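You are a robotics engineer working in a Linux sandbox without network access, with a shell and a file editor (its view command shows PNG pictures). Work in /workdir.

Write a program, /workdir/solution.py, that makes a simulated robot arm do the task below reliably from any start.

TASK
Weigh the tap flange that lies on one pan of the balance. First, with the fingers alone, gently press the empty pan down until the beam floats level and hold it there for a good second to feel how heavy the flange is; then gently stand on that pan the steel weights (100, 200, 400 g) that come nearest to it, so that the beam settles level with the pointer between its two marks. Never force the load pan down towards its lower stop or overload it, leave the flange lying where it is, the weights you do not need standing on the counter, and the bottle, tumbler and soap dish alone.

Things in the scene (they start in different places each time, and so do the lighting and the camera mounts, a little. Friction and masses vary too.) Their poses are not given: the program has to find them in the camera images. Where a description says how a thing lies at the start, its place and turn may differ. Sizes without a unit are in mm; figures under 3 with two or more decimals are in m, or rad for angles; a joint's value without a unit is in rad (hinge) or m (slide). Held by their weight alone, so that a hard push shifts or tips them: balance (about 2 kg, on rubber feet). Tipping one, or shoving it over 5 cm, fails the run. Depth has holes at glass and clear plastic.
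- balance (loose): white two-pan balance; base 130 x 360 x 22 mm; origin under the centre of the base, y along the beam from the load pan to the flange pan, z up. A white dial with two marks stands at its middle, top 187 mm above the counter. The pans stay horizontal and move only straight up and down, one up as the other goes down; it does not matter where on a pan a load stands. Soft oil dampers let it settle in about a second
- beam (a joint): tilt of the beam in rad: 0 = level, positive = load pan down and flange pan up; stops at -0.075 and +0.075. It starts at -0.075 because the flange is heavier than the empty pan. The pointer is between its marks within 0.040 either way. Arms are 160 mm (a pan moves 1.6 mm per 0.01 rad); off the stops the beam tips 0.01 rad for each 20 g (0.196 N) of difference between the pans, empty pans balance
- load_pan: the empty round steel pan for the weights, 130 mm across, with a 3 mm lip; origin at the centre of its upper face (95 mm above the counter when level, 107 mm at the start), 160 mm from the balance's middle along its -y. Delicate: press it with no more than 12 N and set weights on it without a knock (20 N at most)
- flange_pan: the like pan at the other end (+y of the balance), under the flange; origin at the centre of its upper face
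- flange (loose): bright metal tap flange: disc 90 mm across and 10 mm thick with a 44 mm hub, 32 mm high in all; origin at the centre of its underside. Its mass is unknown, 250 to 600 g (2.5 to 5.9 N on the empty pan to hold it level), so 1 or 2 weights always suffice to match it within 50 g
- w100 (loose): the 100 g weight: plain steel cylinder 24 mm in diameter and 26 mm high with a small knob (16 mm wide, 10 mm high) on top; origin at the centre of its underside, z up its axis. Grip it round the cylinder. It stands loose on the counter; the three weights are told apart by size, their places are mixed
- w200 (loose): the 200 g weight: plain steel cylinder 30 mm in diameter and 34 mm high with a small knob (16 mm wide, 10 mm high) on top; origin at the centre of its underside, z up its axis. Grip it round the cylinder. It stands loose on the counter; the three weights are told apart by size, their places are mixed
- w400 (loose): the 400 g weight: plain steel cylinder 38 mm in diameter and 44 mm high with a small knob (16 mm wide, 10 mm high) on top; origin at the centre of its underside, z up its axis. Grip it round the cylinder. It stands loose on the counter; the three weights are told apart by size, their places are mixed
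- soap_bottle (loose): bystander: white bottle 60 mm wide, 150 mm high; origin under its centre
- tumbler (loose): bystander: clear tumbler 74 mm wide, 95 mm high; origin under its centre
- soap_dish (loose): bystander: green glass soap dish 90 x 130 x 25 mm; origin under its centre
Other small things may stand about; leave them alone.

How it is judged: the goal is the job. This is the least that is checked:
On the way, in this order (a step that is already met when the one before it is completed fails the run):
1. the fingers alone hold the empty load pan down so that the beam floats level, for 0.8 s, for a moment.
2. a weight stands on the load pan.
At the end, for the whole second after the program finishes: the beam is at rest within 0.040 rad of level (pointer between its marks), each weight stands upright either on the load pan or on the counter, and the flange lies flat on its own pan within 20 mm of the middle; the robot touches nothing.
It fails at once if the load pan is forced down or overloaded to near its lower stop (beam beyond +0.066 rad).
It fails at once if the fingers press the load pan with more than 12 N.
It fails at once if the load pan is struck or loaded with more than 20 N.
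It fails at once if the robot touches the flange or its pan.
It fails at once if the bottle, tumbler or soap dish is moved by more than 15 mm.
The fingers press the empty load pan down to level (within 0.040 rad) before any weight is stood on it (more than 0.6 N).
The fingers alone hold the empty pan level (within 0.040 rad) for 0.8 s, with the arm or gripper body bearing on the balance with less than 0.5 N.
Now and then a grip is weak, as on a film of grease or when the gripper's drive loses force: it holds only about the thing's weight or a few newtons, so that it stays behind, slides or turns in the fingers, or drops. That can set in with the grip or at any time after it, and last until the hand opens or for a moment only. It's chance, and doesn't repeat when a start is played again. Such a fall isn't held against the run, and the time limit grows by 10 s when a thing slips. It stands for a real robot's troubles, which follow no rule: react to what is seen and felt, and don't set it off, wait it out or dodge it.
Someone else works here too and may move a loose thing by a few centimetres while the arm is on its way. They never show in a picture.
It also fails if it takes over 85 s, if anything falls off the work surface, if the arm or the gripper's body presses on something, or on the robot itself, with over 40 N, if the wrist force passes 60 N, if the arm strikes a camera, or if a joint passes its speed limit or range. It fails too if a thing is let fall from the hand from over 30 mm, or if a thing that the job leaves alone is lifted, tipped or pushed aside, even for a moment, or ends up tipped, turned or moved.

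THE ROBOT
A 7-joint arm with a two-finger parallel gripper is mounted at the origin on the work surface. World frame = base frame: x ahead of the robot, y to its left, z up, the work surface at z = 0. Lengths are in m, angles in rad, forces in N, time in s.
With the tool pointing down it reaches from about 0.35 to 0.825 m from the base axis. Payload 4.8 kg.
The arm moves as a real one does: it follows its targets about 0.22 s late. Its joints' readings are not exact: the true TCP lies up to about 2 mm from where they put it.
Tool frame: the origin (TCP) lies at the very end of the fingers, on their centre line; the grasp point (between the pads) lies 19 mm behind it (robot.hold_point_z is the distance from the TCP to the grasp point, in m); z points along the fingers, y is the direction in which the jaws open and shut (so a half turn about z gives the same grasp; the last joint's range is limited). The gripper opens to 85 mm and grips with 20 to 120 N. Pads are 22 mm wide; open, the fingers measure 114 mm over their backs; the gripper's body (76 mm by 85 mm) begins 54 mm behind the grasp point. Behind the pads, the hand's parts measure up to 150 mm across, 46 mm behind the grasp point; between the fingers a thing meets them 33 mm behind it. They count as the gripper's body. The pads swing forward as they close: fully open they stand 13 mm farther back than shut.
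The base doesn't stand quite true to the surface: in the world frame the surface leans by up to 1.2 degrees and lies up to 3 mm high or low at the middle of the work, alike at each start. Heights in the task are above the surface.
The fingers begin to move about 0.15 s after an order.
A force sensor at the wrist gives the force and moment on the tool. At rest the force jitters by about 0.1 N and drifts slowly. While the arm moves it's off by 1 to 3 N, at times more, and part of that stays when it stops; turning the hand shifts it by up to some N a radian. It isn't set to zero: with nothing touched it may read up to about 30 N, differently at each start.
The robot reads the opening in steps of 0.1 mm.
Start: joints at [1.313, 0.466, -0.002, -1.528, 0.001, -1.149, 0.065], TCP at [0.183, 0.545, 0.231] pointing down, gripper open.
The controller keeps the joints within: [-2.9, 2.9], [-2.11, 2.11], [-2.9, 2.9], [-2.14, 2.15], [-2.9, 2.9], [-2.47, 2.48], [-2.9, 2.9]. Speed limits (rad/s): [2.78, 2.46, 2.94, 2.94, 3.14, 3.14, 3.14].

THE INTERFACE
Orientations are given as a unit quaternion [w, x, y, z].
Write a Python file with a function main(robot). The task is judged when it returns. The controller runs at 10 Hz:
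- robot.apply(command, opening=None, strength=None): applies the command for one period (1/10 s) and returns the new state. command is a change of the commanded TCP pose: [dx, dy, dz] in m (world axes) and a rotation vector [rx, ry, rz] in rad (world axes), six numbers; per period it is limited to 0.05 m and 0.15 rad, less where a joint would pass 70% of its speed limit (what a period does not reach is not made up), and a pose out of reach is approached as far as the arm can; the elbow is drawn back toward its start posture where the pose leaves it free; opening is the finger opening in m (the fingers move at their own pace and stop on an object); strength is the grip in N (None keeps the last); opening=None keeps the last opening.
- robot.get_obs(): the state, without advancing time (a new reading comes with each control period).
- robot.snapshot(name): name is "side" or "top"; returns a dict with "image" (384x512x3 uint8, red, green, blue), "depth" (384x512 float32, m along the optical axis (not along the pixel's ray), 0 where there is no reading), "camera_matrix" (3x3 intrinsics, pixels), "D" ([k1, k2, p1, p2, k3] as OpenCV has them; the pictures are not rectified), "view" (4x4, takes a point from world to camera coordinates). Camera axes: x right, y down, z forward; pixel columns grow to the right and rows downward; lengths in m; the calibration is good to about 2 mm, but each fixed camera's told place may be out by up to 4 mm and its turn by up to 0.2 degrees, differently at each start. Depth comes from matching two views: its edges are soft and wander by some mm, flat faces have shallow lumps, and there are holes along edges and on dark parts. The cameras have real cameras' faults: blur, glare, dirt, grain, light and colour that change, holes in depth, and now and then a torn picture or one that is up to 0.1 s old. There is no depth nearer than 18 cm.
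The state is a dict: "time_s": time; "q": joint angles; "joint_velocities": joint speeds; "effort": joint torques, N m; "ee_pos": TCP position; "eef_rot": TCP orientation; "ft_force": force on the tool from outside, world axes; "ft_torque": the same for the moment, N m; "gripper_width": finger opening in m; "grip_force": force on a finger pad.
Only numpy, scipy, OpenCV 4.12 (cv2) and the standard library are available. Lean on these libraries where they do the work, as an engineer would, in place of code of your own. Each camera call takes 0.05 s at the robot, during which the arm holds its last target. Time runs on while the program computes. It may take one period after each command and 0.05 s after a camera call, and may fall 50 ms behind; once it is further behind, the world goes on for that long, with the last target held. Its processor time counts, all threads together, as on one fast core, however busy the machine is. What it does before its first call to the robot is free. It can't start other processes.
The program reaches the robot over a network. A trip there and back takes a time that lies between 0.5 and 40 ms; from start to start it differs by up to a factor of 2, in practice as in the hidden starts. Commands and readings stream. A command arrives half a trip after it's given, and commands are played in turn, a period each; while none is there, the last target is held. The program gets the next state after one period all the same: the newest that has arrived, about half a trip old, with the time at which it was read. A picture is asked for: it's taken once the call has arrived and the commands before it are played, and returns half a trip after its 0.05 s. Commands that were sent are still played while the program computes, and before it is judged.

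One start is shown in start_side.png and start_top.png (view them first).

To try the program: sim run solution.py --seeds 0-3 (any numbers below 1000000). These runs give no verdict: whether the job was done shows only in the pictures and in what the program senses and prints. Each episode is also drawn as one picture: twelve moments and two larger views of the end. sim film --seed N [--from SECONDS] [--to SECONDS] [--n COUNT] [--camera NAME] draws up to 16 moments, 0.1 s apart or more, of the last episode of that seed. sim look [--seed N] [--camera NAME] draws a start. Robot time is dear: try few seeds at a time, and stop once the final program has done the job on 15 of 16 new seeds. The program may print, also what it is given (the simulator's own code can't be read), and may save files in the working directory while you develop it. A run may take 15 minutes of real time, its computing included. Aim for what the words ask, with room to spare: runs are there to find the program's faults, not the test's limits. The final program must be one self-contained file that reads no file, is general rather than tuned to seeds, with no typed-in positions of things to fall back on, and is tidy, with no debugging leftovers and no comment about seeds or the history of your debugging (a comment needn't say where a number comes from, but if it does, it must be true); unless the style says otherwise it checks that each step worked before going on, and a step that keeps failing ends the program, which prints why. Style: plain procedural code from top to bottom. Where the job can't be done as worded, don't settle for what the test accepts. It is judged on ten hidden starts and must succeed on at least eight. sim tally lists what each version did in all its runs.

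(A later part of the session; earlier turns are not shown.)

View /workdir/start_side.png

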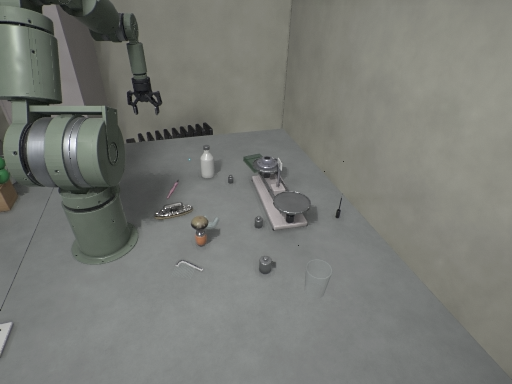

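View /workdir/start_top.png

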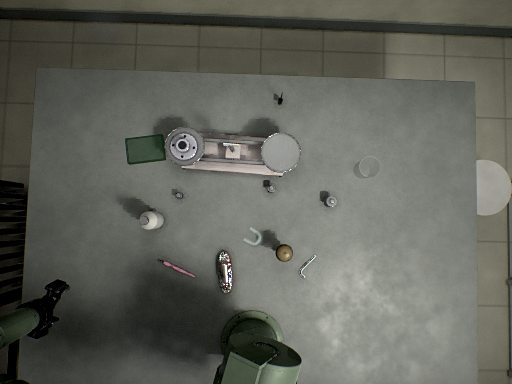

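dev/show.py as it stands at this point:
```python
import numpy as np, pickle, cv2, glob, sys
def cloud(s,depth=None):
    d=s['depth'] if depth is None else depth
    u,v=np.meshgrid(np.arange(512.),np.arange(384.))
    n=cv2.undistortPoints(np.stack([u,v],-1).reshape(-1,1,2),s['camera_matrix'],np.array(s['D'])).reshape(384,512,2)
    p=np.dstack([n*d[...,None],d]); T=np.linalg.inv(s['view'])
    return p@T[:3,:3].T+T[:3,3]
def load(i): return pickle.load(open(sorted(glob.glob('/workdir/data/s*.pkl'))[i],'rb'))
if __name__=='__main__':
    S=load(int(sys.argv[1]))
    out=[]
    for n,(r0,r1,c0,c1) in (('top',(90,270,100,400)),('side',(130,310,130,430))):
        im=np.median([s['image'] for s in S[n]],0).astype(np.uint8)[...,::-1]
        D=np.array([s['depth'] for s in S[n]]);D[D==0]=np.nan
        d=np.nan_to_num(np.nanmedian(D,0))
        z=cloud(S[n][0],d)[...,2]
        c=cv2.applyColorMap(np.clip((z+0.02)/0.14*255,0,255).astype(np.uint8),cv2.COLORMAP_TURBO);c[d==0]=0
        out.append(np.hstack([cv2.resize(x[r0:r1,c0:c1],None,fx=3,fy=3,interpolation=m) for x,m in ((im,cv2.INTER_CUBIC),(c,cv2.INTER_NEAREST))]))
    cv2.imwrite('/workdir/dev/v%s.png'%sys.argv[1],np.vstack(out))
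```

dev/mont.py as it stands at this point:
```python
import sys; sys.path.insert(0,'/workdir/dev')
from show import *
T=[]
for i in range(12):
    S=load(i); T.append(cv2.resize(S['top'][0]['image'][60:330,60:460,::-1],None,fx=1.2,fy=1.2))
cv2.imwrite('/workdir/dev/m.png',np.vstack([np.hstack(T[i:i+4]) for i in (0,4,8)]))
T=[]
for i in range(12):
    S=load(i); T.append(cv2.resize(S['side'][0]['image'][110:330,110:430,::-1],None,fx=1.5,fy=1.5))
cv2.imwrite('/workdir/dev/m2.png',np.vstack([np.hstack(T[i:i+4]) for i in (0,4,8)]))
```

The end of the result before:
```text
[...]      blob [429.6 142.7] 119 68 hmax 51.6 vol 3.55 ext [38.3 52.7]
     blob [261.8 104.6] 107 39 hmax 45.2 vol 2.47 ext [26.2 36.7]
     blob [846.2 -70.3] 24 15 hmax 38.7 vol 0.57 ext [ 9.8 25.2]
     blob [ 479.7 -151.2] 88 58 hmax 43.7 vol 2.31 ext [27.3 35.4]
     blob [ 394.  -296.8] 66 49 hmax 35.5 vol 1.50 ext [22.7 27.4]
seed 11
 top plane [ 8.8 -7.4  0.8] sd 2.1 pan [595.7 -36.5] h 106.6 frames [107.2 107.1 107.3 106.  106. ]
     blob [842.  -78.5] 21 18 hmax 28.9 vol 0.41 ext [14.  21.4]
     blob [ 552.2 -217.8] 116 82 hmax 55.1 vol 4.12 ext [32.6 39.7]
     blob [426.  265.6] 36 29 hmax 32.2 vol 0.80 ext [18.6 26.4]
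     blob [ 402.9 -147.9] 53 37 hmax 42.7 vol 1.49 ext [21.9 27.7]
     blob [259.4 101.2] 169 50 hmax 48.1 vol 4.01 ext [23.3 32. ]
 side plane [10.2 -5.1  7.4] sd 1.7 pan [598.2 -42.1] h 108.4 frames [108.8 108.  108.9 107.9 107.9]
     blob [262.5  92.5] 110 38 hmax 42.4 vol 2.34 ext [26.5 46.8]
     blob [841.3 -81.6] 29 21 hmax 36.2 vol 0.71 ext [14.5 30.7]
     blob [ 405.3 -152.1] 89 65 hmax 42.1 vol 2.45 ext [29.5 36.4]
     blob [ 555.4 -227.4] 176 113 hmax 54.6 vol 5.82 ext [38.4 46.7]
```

```bash
cd /workdir; cat > dev/exp1.py <<'E'
import numpy as np, pickle, os, time, cv2
from scipy import ndimage as ni
from scipy.spatial.transform import Rotation as Rot
def cloud(s,d):
    u,v=np.meshgrid(np.arange(512.),np.arange(384.))
    n=cv2.undistortPoints(np.stack([u,v],-1).reshape(-1,1,2),s['camera_matrix'],np.array(s['D'])).reshape(384,512,2)
    p=np.dstack([n*d[...,None],d]); T=np.linalg.inv(s['view'])
    return p@T[:3,:3].T+T[:3,3]
def main(robot):
    log=[];snaps={}
    def rot(o): return Rot.from_quat(np.roll(o['eef_rot'],-1))
    o=robot.get_obs(); st={'p':o['ee_pos'].copy(),'r':rot(o),'tag':''}
    def ap(c,**k):
        o=robot.apply(c,**k); st['p']=st['p']+c[:3]; log.append((st['tag'],st['p'].copy(),o)); return o
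    def wait(n,**k):
        for _ in range(n): ap(np.zeros(6),**k)
    def move(p,n,yaw=None,**k):
        d=np.array(p)-st['p']; rv=np.zeros(3)
        if yaw is not None:
            R=Rot.from_euler('z',yaw)*Rot.from_euler('x',np.pi); rv=(R*st['r'].inv()).as_rotvec(); st['r']=R
        s=np.linspace(0,1,n+1); s=s*s*(3-2*s)
        for w in np.diff(s): ap(np.r_[d,rv]*w,**k)
    def snap(t): snaps[t]={n:[robot.snapshot(n) for _ in range(2)] for n in('top','side')}
    snap('start'); s=snaps['start']['top'][0]
    P=cloud(s,s['depth']); x,y,z=P.transpose(2,0,1)
    m=(x>.25)&(x<.85)&(abs(y)<.45)&(abs(z)<.025); A=np.dstack([x-.5,y,np.ones_like(x)])
    for t in (.01,.006,.005):
        c=np.linalg.lstsq(A[m],z[m],rcond=None)[0]; h=z-A@c; m=(x>.25)&(x<.85)&(abs(y)<.45)&(abs(h)<t)
    L,k=ni.label(ni.binary_opening((x>.25)&(abs(y)<.45)&(h>.097)&(h<.118),iterations=3)); pm=L==np.bincount(L.ravel())[1:].argmax()+1
    pc=P[pm].mean(0); print(pc,c); Z=np.array([0,0,1.])
    st['tag']='go'; move(pc+Z*.14,26,yaw=np.arctan2(pc[1],pc[0]),opening=0.0); wait(5)
    st['tag']='down'; move(pc+Z*.035,10); wait(15)
    for i in range(2):
        st['tag']='air-'; move(st['p']-Z*.022,12); wait(15)
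        st['tag']='air+'; move(st['p']+Z*.022,12); wait(15)
    st['tag']='near'; move(pc+Z*.008,12); wait(15); snap('near')
    st['tag']='press'; move(pc-Z*.011,14); wait(20); snap('press')
    st['tag']='up'; move(pc+Z*.008,14); wait(15)
    st['tag']='press'; move(pc-Z*.011,14); wait(20)
    st['tag']='up'; move(pc+Z*.008,7); wait(15)
    pickle.dump((log,snaps,pc,c),open('/workdir/data/e1_%d.pkl'%(time.time()*1000),'wb'))
E
cat > dev/plot.py <<'E'
import numpy as np, cv2
def plot(t,series,fn,W=1800,H=190,tags=None):
    out=[]
    for name,ys in series:
        im=np.full((H,W,3),255,np.uint8); ys=np.atleast_2d(ys); lo,hi=np.nanmin(ys),np.nanmax(ys)+1e-9
        X=((t-t[0])/(t[-1]-t[0])*(W-80)+70).astype(int)
        for v in np.linspace(lo,hi,5):
            Y=int(H-10-(v-lo)/(hi-lo)*(H-25)); cv2.line(im,(70,Y),(W,Y),(220,220,220)); cv2.putText(im,'%.2f'%v,(0,Y+4),0,.42,(0,0,0))
        for s in range(int(t[0])+1,int(t[-1])+1):
            x=int((s-t[0])/(t[-1]-t[0])*(W-80)+70); cv2.line(im,(x,0),(x,H),(235,235,235) if s%5 else (190,190,190))
            if s%5==0: cv2.putText(im,str(s),(x,H-2),0,.4,(0,0,0))
        for y,c in zip(ys,[(200,0,0),(0,0,220),(0,150,0)]):
            cv2.polylines(im,[np.c_[X,(H-10-(y-lo)/(hi-lo)*(H-25)).astype(int)]],False,c,1,cv2.LINE_AA)
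        cv2.putText(im,name,(80,14),0,.5,(0,0,0)); out.append(im)
    cv2.imwrite(fn,np.vstack(out))
E
cat > dev/p1.py <<'E'
import sys,glob,pickle; sys.path.insert(0,'/workdir/dev')
from plot import *
np.set_printoptions(precision=2,suppress=True,linewidth=200)
log,snaps,pc,c=pickle.load(open(sorted(glob.glob('data/e1_*'))[int(sys.argv[1])],'rb'))
g=lambda k:np.array([l[2][k] for l in log]); t=g('time_s'); F=g('ft_force'); p=g('ee_pos'); cm=np.array([l[1] for l in log]); T=g('ft_torque')
k=t>4.5
plot(t[k],[('z',[(p[k,2]-pc[2])*1e3,(cm[k,2]-pc[2])*1e3]),('Fz',F[k,2]),('Fx,Fy',(F[k,:2]-F[k,:2].mean(0)).T),('xy err',((p-cm)[k,:2]*1e3).T),('T',(T[k]-T[k].mean(0)).T),('effort',(g('effort')[k][:,[1,3]]-g('effort')[k][:,[1,3]].mean(0)).T)],'dev/p.png')
for i in range(len(log)):
    if i==len(log)-1 or log[i][0]!=log[i+1][0]: print(log[i][0],t[i],(p[i]-cm[i])*1e3,F[i-7:i+1].mean(0),F[i-7:i+1].std(0),log[i][2]['gripper_width'],log[i][2]['grip_force'])
E
sim run dev/exp1.py --seeds 0; python3 dev/p1.py 0; ls pics
```

View /workdir/dev/p.png

```text
seed 0: ran (33.4 s)
  peaks (forces smoothed over 0.04 s; joint_speed as a share of its limit): {'wrist_N': 8.2, 'joint_speed': 0.37}
  printed:
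    [ 0.61793943 -0.20096533  0.10959059] [ 0.00953095 -0.00533004  0.00111153]
seed 0 drawn, picture: /workdir/pics/film_13_0.png
1 run
go 3.4417 [-0.21  1.87 -0.83] [ 16.27   6.81 -28.61] [0.56 0.95 0.84] 0.0 0.0
down 5.9417 [0.18 0.41 0.71] [ 15.96   6.51 -28.56] [0.16 0.14 0.15] 0.0 0.0
air- 8.6417 [0.07 0.44 0.44] [ 15.82   6.66 -28.38] [0.19 0.14 0.18] 0.0 0.0
air+ 11.3417 [1.4  0.07 1.57] [ 15.86   6.56 -28.57] [0.16 0.13 0.17] 0.0 0.0
air- 14.0417 [0.1  0.43 0.47] [ 15.91   6.59 -28.41] [0.1  0.11 0.09] 0.0 0.0
air+ 16.7417 [0.28 0.4  0.75] [ 15.92   6.58 -28.69] [0.11 0.11 0.06] 0.0 0.0
near 19.4417 [0.18 0.52 0.66] [ 15.98   6.44 -28.57] [0.18 0.12 0.13] 0.0 0.0
press 23.2 [ 0.14 -0.1   0.77] [ 14.94   5.42 -22.99] [0.04 0.07 0.06] 0.0 2.7622078999411315
up 26.4583 [0.29 0.83 0.67] [ 15.89   6.51 -28.3 ] [0.08 0.14 0.12] 0.0 0.0
press 29.8583 [2.29 0.44 1.56] [ 18.47   1.49 -22.9 ] [0.14 0.14 0.09] 0.0 2.715174587792717
up 32.0583 [0.19 0.38 0.76] [ 15.96   6.58 -28.55] [0.07 0.04 0.12] 0.0 0.0
film_13_0.png
```

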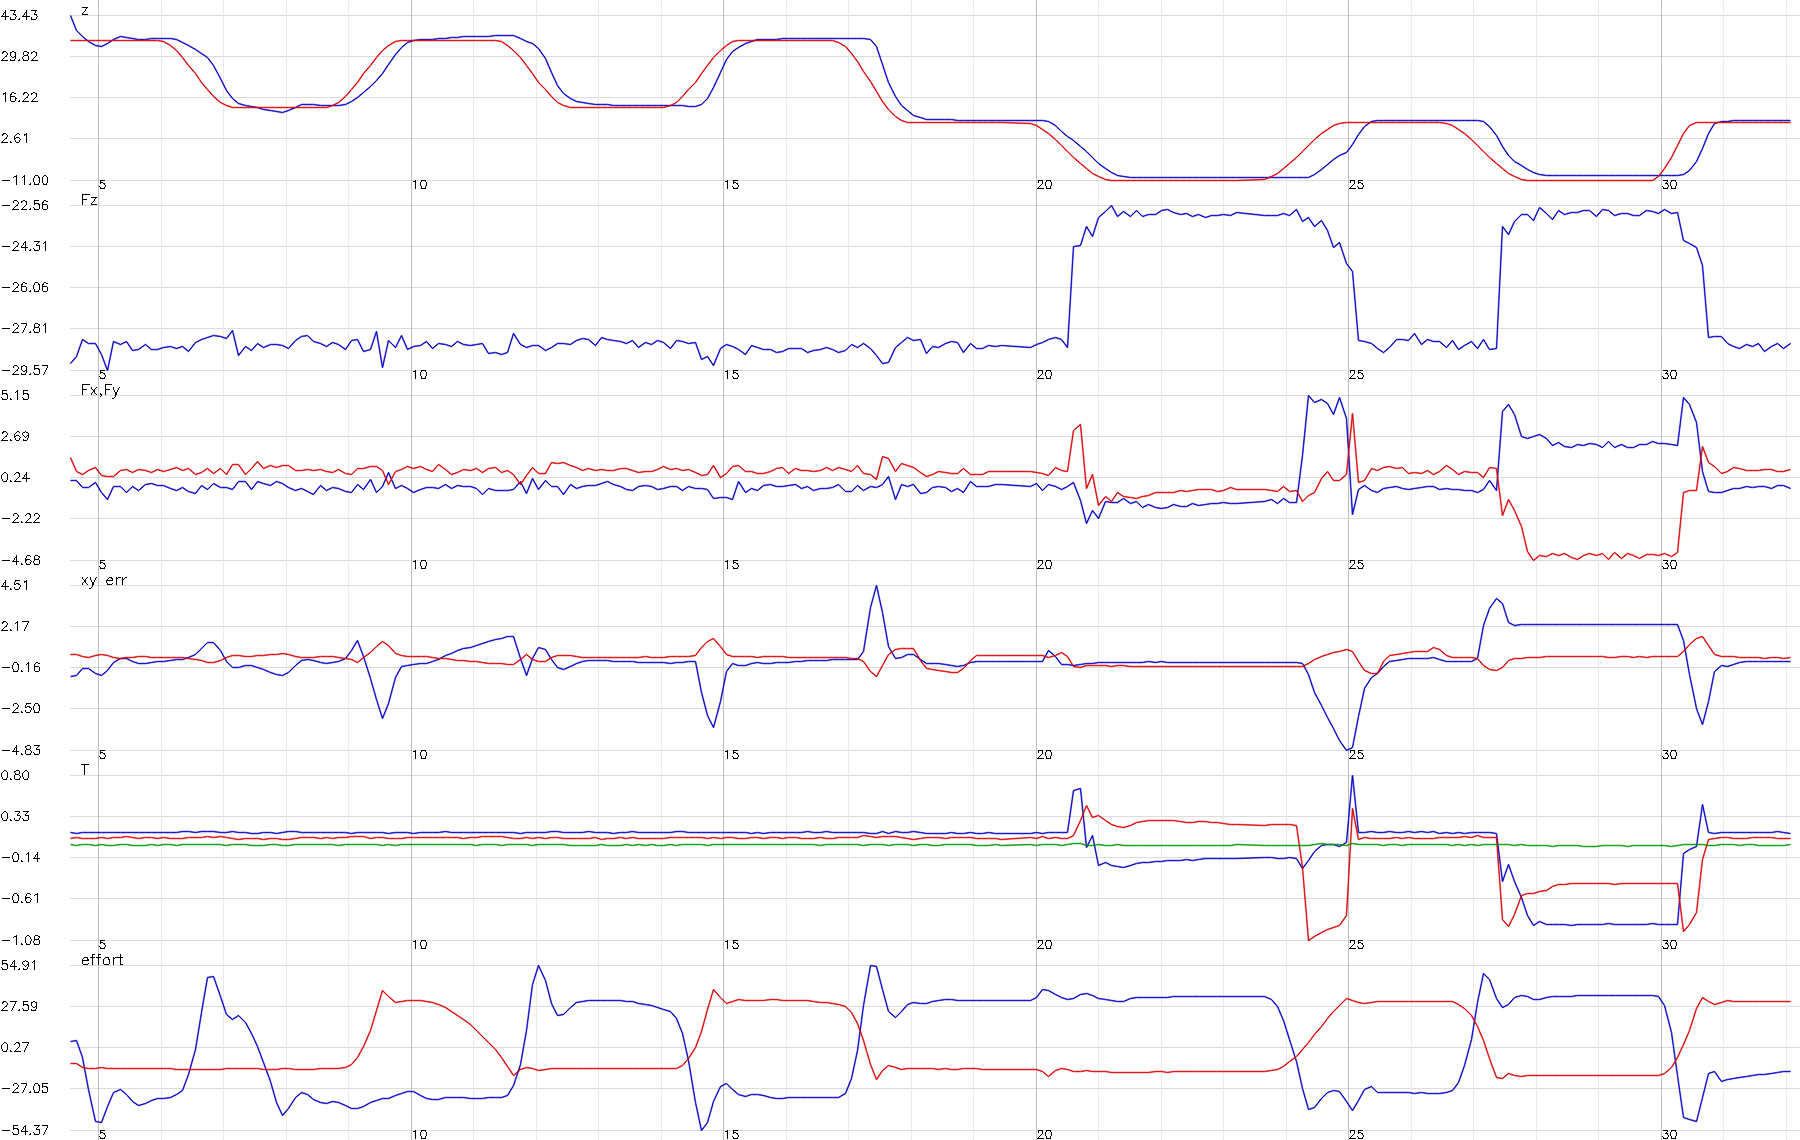

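```bash
cd /workdir; cat > dev/p2.py <<'E'
import sys,glob,pickle; sys.path.insert(0,'/workdir/dev')
from show import *
log,snaps,pc,c=pickle.load(open(sorted(glob.glob('data/e1_*'))[0],'rb'))
rows=[]
for t in ('near','press'):
    r=[]
    for n,(r0,r1,c0,c1) in (('top',(80,300,130,400)),('side',(90,310,130,400))):
        s=snaps[t][n][0]; z=cloud(s)[...,2]
        cc=cv2.applyColorMap(np.clip((z+0.02)/0.2*255,0,255).astype(np.uint8),cv2.COLORMAP_TURBO);cc[s['depth']==0]=0
        r+=[cv2.resize(x[r0:r1,c0:c1],None,fx=1.8,fy=1.8) for x in (s['image'][...,::-1],cc)]
    rows.append(np.hstack(r))
cv2.imwrite('dev/p.png',np.vstack(rows))
E
python3 dev/p2.py
```

View /workdir/dev/p.png

View /workdir/pics/film_13_0.png

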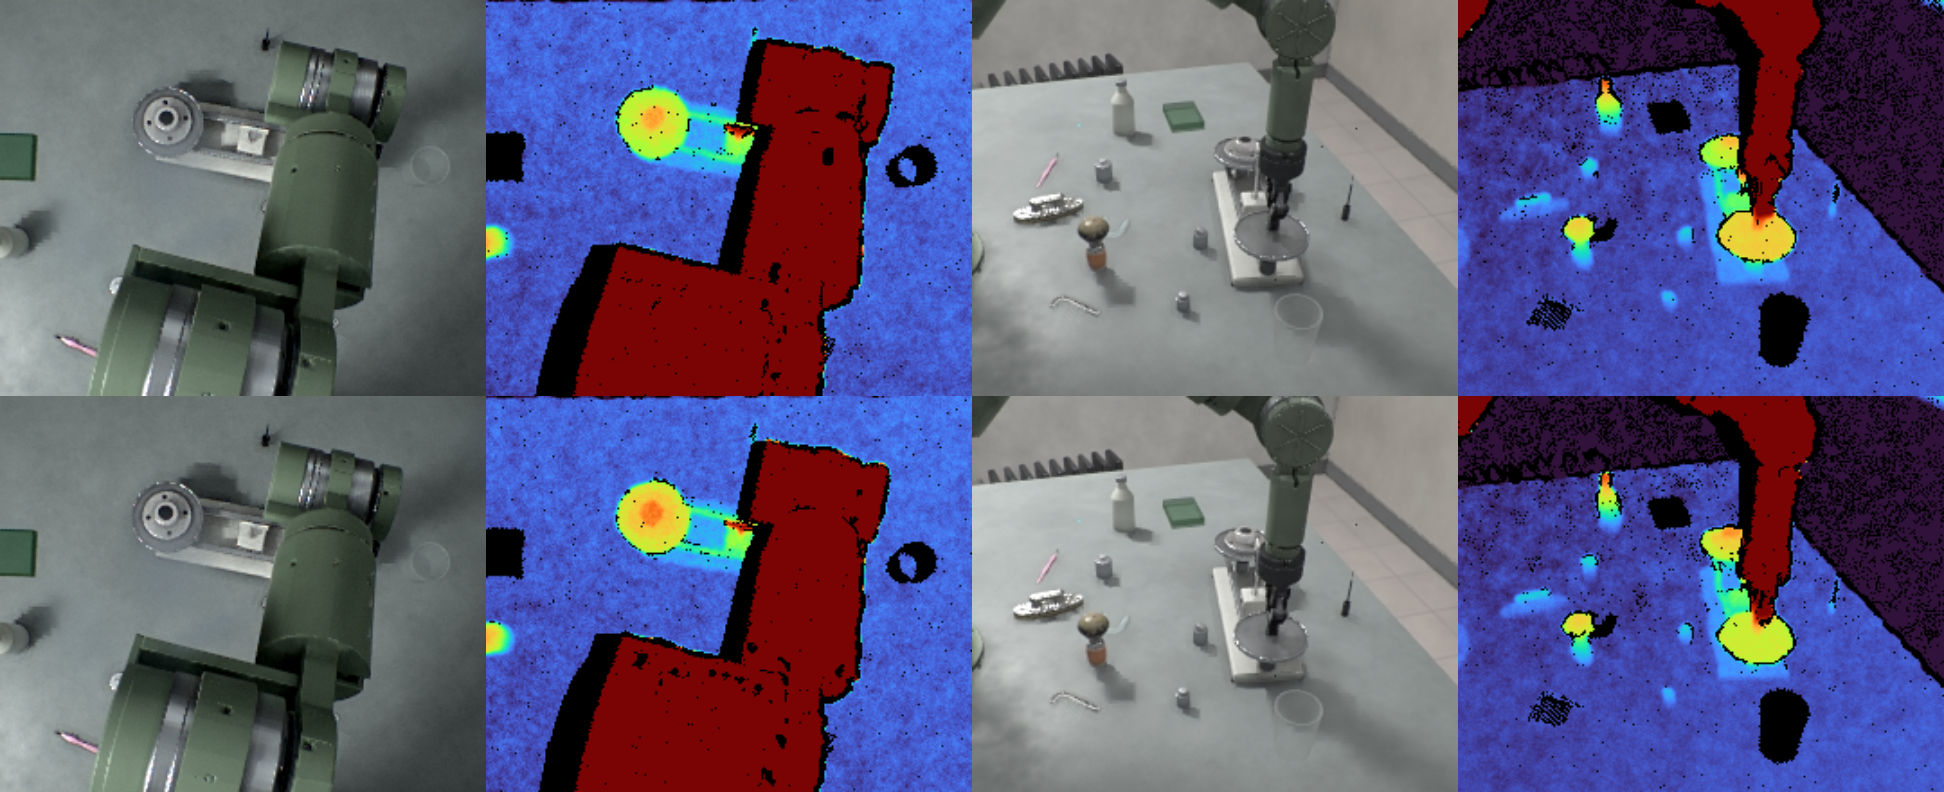

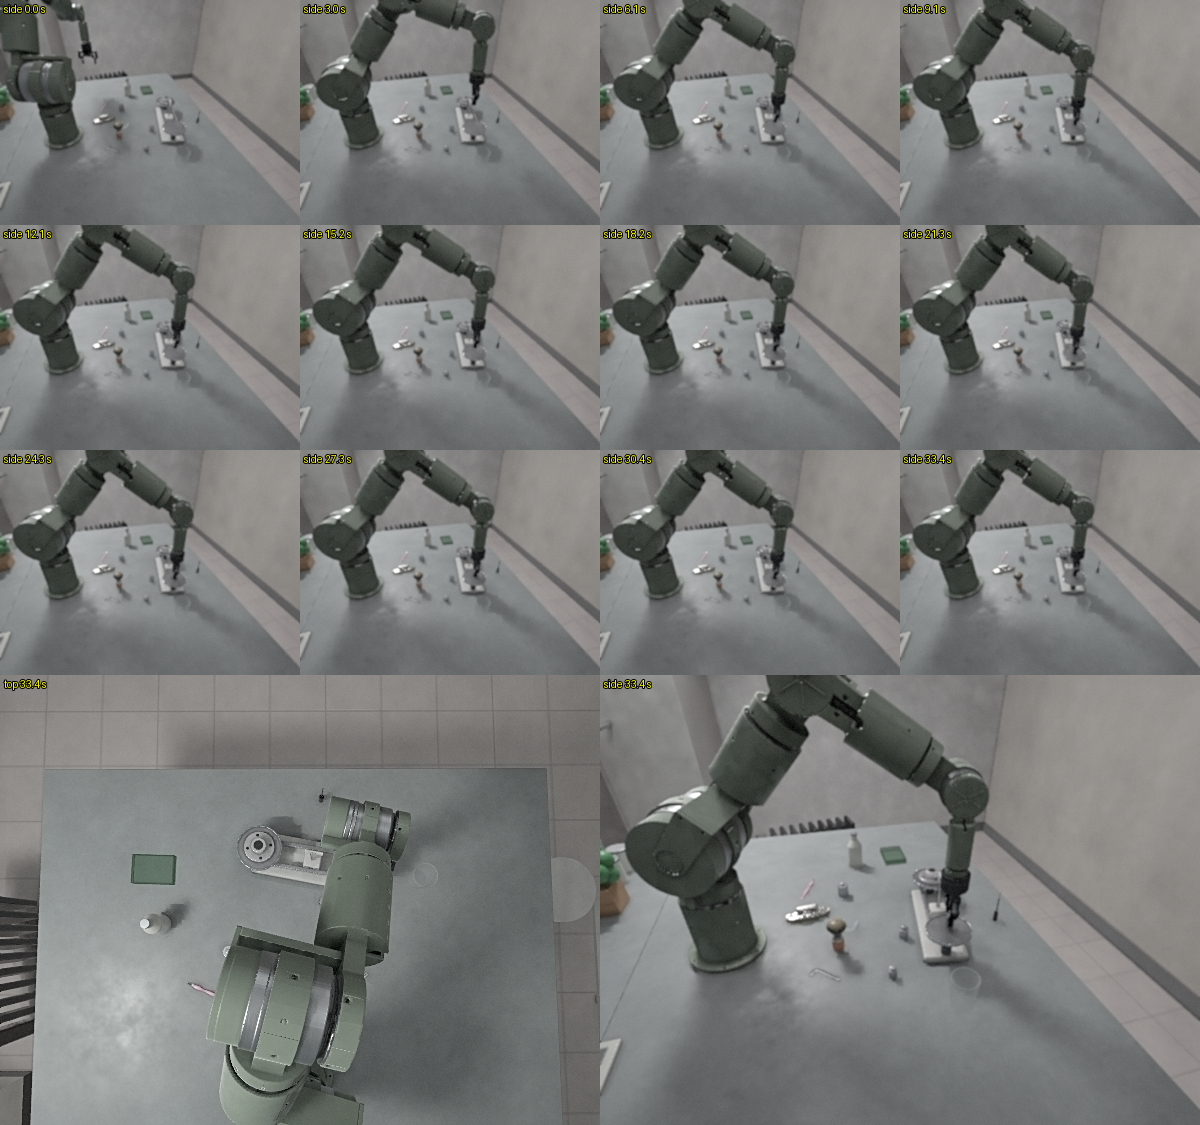

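```bash
cd /workdir; cat > dev/per.py <<'E'
import cv2
import numpy as np
from numpy.lib.stride_tricks import sliding_window_view
from scipy import ndimage
from scipy.spatial.transform import Rotation

WEIGHTS = {100: (0.024, 0.026), 200: (0.030, 0.034), 400: (0.038, 0.044)}
KNOB = (0.016, 0.010)
UP = np.array([0.0, 0.0, 1.0])
MIDDLE = np.array([0.55, 0.0, 0.0])
BLUR=1.3
def median_depth(shots):
    stack = np.sort([s["depth"] for s in shots], axis=0)
    last = len(stack) - 1
    holes = (stack == 0).sum(axis=0)
    picks = np.minimum([(holes + last) // 2, (holes + last + 1) // 2], last)
    return np.take_along_axis(stack, picks, axis=0).mean(axis=0)

def in_reach(points):
    radius = np.hypot(points[..., 0], points[..., 1])
    return (points[..., 0] > 0.15) & (radius > 0.25) & (radius < 0.88)

def calibrate(shots):
    shot = shots[0]
    rows, cols = shot["depth"].shape
    pixels = np.dstack(np.meshgrid(np.arange(cols, dtype=float), np.arange(rows, dtype=float)))
    flat = cv2.undistortPoints(pixels.reshape(-1, 1, 2), shot["camera_matrix"], np.asarray(shot["D"]))
    pose = np.linalg.inv(shot["view"])
    rays = np.dstack([flat.reshape(rows, cols, 2), np.ones((rows, cols))]) @ pose[:3, :3].T
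    points = (pose[:3, 3] + rays * median_depth(shots)[..., None])[::3, ::3]
    points = points[in_reach(points) & (np.abs(points[..., 1]) < 0.5)] - MIDDLE
    design = np.c_[points[:, :2], np.ones(len(points))]
    plane = np.zeros(3)
    for band in (0.025, 0.010, 0.006, 0.005):
        near = np.abs(points[:, 2] - design @ plane) < band
        plane = np.linalg.lstsq(design[near], points[near, 2], rcond=None)[0]
    lean = Rotation.from_rotvec([plane[1], -plane[0], 0]).as_matrix()
    return {"eye": (pose[:3, 3] - MIDDLE - plane[2] * UP) @ lean + MIDDLE, "rays": (rays @ lean).astype(np.float32),
            "turn": lean.T @ pose[:3, :3], "K": shot["camera_matrix"], "D": np.asarray(shot["D"]), "plane": plane}

def to_points(cam, shots):
    depth = median_depth(shots)
    depth[depth == 0] = np.nan
    return cam["eye"].astype(np.float32) + cam["rays"] * depth[..., None]

def to_pixel(cam, point):
    local = (point - cam["eye"]) @ cam["turn"]
    return cv2.projectPoints(local[None], np.zeros(3), np.zeros(3), cam["K"], cam["D"])[0].ravel()[::-1]

def render(cam, rays, grams, centre, axis, floor):
    diameter, height = WEIGHTS[grams]
    fine = cv2.resize(rays, None, fx=3, fy=3).astype(float)
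    offset = cam["eye"] - centre
    along, along0 = fine @ axis, offset @ axis
    across, across0 = fine - along[..., None] * axis, offset - along0 * axis
    a, b = (across ** 2).sum(-1), across @ across0
    depth = (floor - cam["eye"][2]) / fine[..., 2]
    with np.errstate(invalid="ignore", divide="ignore"):
        for width, top in ((diameter, height / 2), (KNOB[0], height / 2 + KNOB[1])):
            root = np.sqrt(b * b - a * (across0 @ across0 - width ** 2 / 4))
            ends = (-height / 2 - along0) / along, (top - along0) / along
            enter = np.maximum((-b - root) / a, np.minimum(*ends))
            leave = np.minimum((-b + root) / a, np.maximum(*ends))
            depth = np.where(enter < leave, np.minimum(depth, enter), depth)
    image = cv2.resize(cam["eye"][2] + depth * fine[..., 2], rays.shape[1::-1], interpolation=cv2.INTER_AREA)
    return cv2.GaussianBlur(image, (0, 0), BLUR)

def match_weight(cam, points, grams, xy, floor=0.0, search=2, axis=UP):
    diameter, height = WEIGHTS[grams]
    centre = np.r_[xy, floor + (height if axis[2] else diameter) / 2]
    half = 12
    for reach in (search, 1):
        row, col = np.round(to_pixel(cam, centre)).astype(int)
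        pad = half + reach + 1
        seen = points[max(row - pad, 0):row + pad + 1, max(col - pad, 0):col + pad + 1, 2]
        if seen.shape != (2 * pad + 1, 2 * pad + 1):
            return centre[:2], np.inf
        rays = cam["rays"][row - half:row + half + 1, col - half:col + half + 1]
        model = render(cam, rays, grams, centre, axis, floor)
        outline = model > floor + 0.002
        errors = np.abs(sliding_window_view(seen, model.shape)[:, :, outline] - model[outline])
        cost = (np.fmin(errors, 0.012) ** 2).mean(axis=-1)
        i, j = np.add(np.unravel_index(cost[1:-1, 1:-1].argmin(), (2 * reach + 1,) * 2), 1)
        shift = [k - reach - 1 + np.clip((c[0] - c[2]) / (2 * max(c[0] - 2 * c[1] + c[2], 1e-12)), -0.5, 0.5)
                 for k, c in ((i, cost[i - 1:i + 2, j]), (j, cost[i, j - 1:j + 2]))]
        ray0 = cam["rays"][row, col]
        ray1 = cv2.getRectSubPix(cam["rays"], (1, 1), (col + shift[1], row + shift[0]))[0, 0]
        centre = centre + (centre[2] - cam["eye"][2]) * (ray1 / ray1[2] - ray0 / ray0[2])
    return centre[:2], np.sqrt(cost[i, j])

def find_pan(points, height, near=None):
    mask = in_reach(points) & (np.abs(points[..., 2] - height) < 0.008)
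    if near is not None:
        mask &= np.linalg.norm(points[..., :2] - near, axis=-1) < 0.13
    mask = cv2.morphologyEx(mask.astype(np.uint8), cv2.MORPH_OPEN, np.ones((3, 3), np.uint8))
    labels, count = ndimage.label(mask)
    for label in np.argsort(-np.bincount(labels.ravel())[1:])[:3] + 1:
        centre, radius = cv2.minEnclosingCircle(np.ascontiguousarray(points[labels == label][:, :2]))
        if abs(radius - 0.065) < 0.010:
            return np.array(centre), radius
    return None
E
cat > dev/t1.py <<'E'
import sys,time; sys.path.insert(0,'/workdir/dev')
from show import load
import per
from per import *
np.set_printoptions(precision=1,suppress=True,linewidth=200)
tot={}
for i in range(12):
    S=load(i); t0=time.time()
    cams={n:calibrate(S[n][:3]) for n in('top','side')}; P={n:to_points(cams[n],S[n][:3]) for n in cams}
    t1=time.time()
    a,b=find_pan(P['top'],.107),find_pan(P['side'],.107); f=find_pan(P['top'],.087)
    print('seed',i,'pan',a[0]*1e3,(b[0]-a[0])*1e3,round(a[1]*1e3),round(b[1]*1e3),'fl',f and (round(np.linalg.norm(f[0]-a[0])*1e3),round(f[1]*1e3)),'t %.2f %.2f'%(t1-t0,time.time()-t1))
    h=cv2.GaussianBlur(np.nan_to_num(P['top'][...,2]),(0,0),1)
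    pk=(h==ndimage.maximum_filter(h,9))&(h>.02)&(h<.065)&in_reach(P['top'])
    t0=time.time()
    for xy in P['top'][pk][:,:2]:
        r={g:match_weight(cams['top'],P['top'],g,xy) for g in WEIGHTS}
        g=min(r,key=lambda g:r[g][1]); s={k:match_weight(cams['side'],P['side'],k,r[g][0],search=4) for k in WEIGHTS}
        if r[g][1]<.008: print('   ',g,r[g][0]*1e3,np.array([v[1] for v in r.values()])*1e3,'side',(s[g][0]-r[g][0])*1e3,np.array([v[1] for v in s.values()])*1e3)
        if r[g][1]<.0045:
            for B in (1.,1.2,1.4,1.6,1.8):
                per.BLUR=B
                for n in cams: tot.setdefault((n,B),[]).append(match_weight(cams[n],P[n],g,r[g][0],search=4)[1])
            per.BLUR=1.3
    print('  n',pk.sum())
for k in sorted(tot): print(k,np.median(tot[k])*1e3)
E
python3 dev/t1.py
```

```text
seed 0 pan [ 620.1 -203.2] [1.7 7.4] 65 73 fl (320, 64) t 0.13 0.01
    100 [856.4 -81.7] [6.8 8.3 9.9] side [-6.7 11.9] [5.7 8.  9.3]
    100 [526.8 -84.9] [6.2 7.  9.4] side [-7.6 -4. ] [6.9 3.5 7.8]
    100 [ 450.6 -235.8] [3.5 7.2 9.5] side [-2.8  2.3] [3.1 7.  8.9]
    400 [376.9 205.1] [9.7 8.5 4.7] side [-4.4  4.1] [7.2 7.1 4.7]
    200 [271.1 104.9] [8.8 7.8 7.9] side [-5.1 -4.1] [6.4 7.5 7.1]
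  n 9
seed 1 pan [683.6 -57.5] [ 8.  -3.8] 64 73 fl (318, 64) t 0.12 0.01
    100 [848.1 -74.7] [7.  8.5 9.6] side [ 0.7 -0.1] [5.8 7.7 9.2]
    100 [ 417.3 -228.4] [3.9 8.1 9.8] side [ 1.1 -9.6] [4.  8.  9.4]
    400 [ 409.3 -106. ] [9.2 8.7 4.3] side [ 3.5 -6.6] [7.7 7.2 4. ]
    200 [409.6 261.4] [8.  2.8 8.7] side [ 6.  -8.1] [6.8 3.5 7.8]
    400 [254.6 108.9] [9.1 9.  7.6] side [  3.2 -13.3] [7.7 7.1 7.5]
  n 7
seed 2 pan [618.3 -94. ] [-6.1 15.3] 65 71 fl (322, 64) t 0.11 0.01
    100 [856.5 -77. ] [ 6.9  8.8 10.1] side [-7.5  9.9] [6.3 8.  9.3]
    100 [492.  -51.9] [3.3 7.5 9.8] side [-2.4  3.3] [2.5 7.3 8.8]
    400 [482.6 122.2] [9.2 8.9 4.5] side [-0.9  2.1] [7.2 7.1 3.8]
    200 [ 367.3 -319.5] [8.3 3.3 9. ] side [-2.1  3.3] [7.  3.4 8.1]
  n 9
seed 3 pan [ 663.5 -194.6] [-0.3  6.3] 64 72 fl (320, 64) t 0.10 0.01
    100 [850.5 -80.3] [6.7 7.9 9.6] side [-2.6  8.4] [4.9 7.5 8.8]
    200 [ 453.7 -326.6] [7.6 3.6 8.7] side [1.6 2.5] [6.7 3.5 8.5]
    100 [ 430.2 -111. ] [3.4 8.  9.6] side [0.7 0.6] [2.8 7.8 9.2]
    400 [408.9 123.8] [9.4 8.8 3.7] side [0.5 3. ] [7.2 7.1 2.9]
    400 [257.7  95.9] [8.8 8.9 7.7] side [-0.1 -1.1] [7.1 7.5 7.6]
  n 9
seed 4 pan [ 640.5 -194. ] [-1.6  2.6] 64 69 fl (317, 64) t 0.10 0.01
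    100 [843.8 -80.4] [5.7 8.2 9.4] side [-0.5  7.3] [4.7 7.5 9.2]
    100 [843.9 -80.3] [5.5 8.2 9.4] side [-0.6  7.3] [4.7 7.6 9.2]
    200 [537.1 161. ] [8.1 3.2 8.8] side [ 0.9 -0.9] [7.2 3.3 7.4]
    100 [422.4 -42.9] [3.7 7.3 9.4] side [ 0.2 -2.1] [3.  7.5 9. ]
    400 [ 405.6 -165.7] [9.2 8.7 5.2] side [ 0.2 -1.4] [7.8 7.5 4.2]
  n 8
seed 5 pan [ 617.4 -159.4] [1.  5.3] 65 74 fl (318, 64) t 0.11 0.01
    100 [850.4 -77.6] [5.5 8.1 9.5] side [1.2 9.7] [5.5 7.6 9. ]
    400 [ 519.1 -241.4] [9.5 8.6 3.9] side [1.9 0.5] [7.5 7.1 3.7]
    200 [ 411.7 -150.8] [7.2 5.2 8.6] side [0.6 0. ] [6.8 3.  7.9]
    100 [398.7 250.5] [3.3 8.2 9.8] side [0.7 2.8] [3.2 7.7 9.1]
  n 9
seed 6 pan [ 633.9 -211.8] [2.5 9.1] 64 70 fl (321, 63) t 0.10 0.01
    200 [ 528.3 -352.4] [7.9 3.6 8.4] side [-0.9  7.2] [7.1 3.4 8.6]
    400 [487.6  38.3] [9.4 8.9 4.3] side [4.1 3.9] [7.8 7.3 4.8]
    100 [395.6 156.4] [3.4 7.9 9.6] side [0.2 9.2] [2.8 5.7 8.4]
    400 [254.4  98.6] [9.3 9.  7.1] side [2.5 0.2] [7.8 7.5 7.2]
  n 10
seed 7 pan [617.8 -90.7] [-0.6  8.8] 64 71 fl (322, 65) t 0.10 0.01
    100 [846.8 -80.1] [6.5 8.4 9.2] side [-2.5  5.9] [5.8 8.  9.3]
    200 [513.2 -42.1] [7.8 4.7 9.1] side [-3.4 -1.4] [6.9 2.7 8. ]
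    400 [471.1 146. ] [9.6 8.8 3.8] side [-3.9 -3.5] [7.6 7.7 3.7]
    100 [ 462.1 -177.4] [3.6 8.4 9.8] side [-0.  -1.1] [3.3 7.4 9.1]
    400 [255.1  97.2] [9.  8.2 7.8] side [ 0.7 -6.3] [7.5 7.4 7.1]
  n 11
seed 8 pan [ 684.9 -147.3] [-1.9  3.3] 66 69 fl (324, 64) t 0.12 0.01
    100 [849.6 -79.8] [6.2 8.1 9.2] side [-2.5  0.7] [4.9 7.8 9.2]
    100 [ 485.4 -120.7] [4.9 8.5 9.8] side [-4.4 -8.3] [3.1 7.6 9.2]
    400 [423.6 -54.1] [9.3 8.8 5.4] side [-1.3 -4.6] [7.5 7.5 3.8]
    200 [414.8 140.1] [7.8 4.6 9.1] side [-5.3 -1.7] [7.2 3.3 7.1]
  n 8
seed 9 pan [ 682.5 -134.7] [-9.6 10.8] 65 70 fl (320, 64) t 0.11 0.01
    100 [859.  -79.9] [7.1 8.4 9.7] side [-13.1  13.6] [4.5 7.2 8.9]
    200 [521.5  61.6] [7.9 3.3 8.8] side [-7.8  0.8] [7.2 3.  7.5]
    400 [510.5 -89.8] [9.2 8.7 3.8] side [-7.2 -1.5] [7.9 7.7 3.4]
    100 [ 498.8 -349.8] [3.5 7.3 9.4] side [-8.4  3.7] [3.2 7.1 9.1]
    200 [271.3 102.5] [8.9 7.9 8.4] side [-9.8  2.1] [5.8 7.6 7.9]
  n 10
seed 10 pan [562.2 -77.2] [-2.6  8.5] 64 70 fl (320, 64) t 0.11 0.01
    100 [851.4 -83.2] [7.8 8.6 9.7] side [-0.6 18.8] [4.4 6.3 8.3]
    200 [ 481.  -154.3] [8.1 3.9 8.4] side [-0.9  5. ] [7.1 3.  8.1]
    400 [431.9 139.5] [9.1 8.6 5.5] side [-1.9  7.7] [7.4 7.3 4. ]
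    100 [ 393.9 -299.9] [3.7 8.  9.6] side [0.5 3.9] [2.6 7.4 9.1]
  n 9
seed 11 pan [596.2 -36.7] [5.3 4.6] 65 70 fl (321, 65) t 0.13 0.01
    100 [845.4 -77.7] [7.1 8.8 9.9] side [1.2 1.9] [4.9 7.4 8.8]
    400 [ 554.1 -219.6] [9.2 8.4 4.2] side [ 4.3 -3.3] [7.7 7.4 3.5]
    100 [426.1 263.5] [4.2 8.8 9.9] side [ 4.9 -7.4] [5.  7.2 8.9]
    200 [ 402.9 -149.9] [6.8 5.6 9.1] side [2.8 1.4] [7.  2.5 7.7]
    400 [252.6 100.2] [8.5 8.9 7.9] side [  2.7 -11.1] [7.3 6.6 7.7]
  n 8
('side', 1.0) 3.0698082333639047
('side', 1.2) 3.2159272571681234
('side', 1.4) 3.4911893554604863
('side', 1.6) 3.8213257406743413
('side', 1.8) 4.323825687218017
('top', 1.0) 3.4617466561559977
('top', 1.2) 3.4285149596411615
('top', 1.4) 3.8086654614069673
('top', 1.6) 4.305355008424204
('top', 1.8) 4.822248363711485
```

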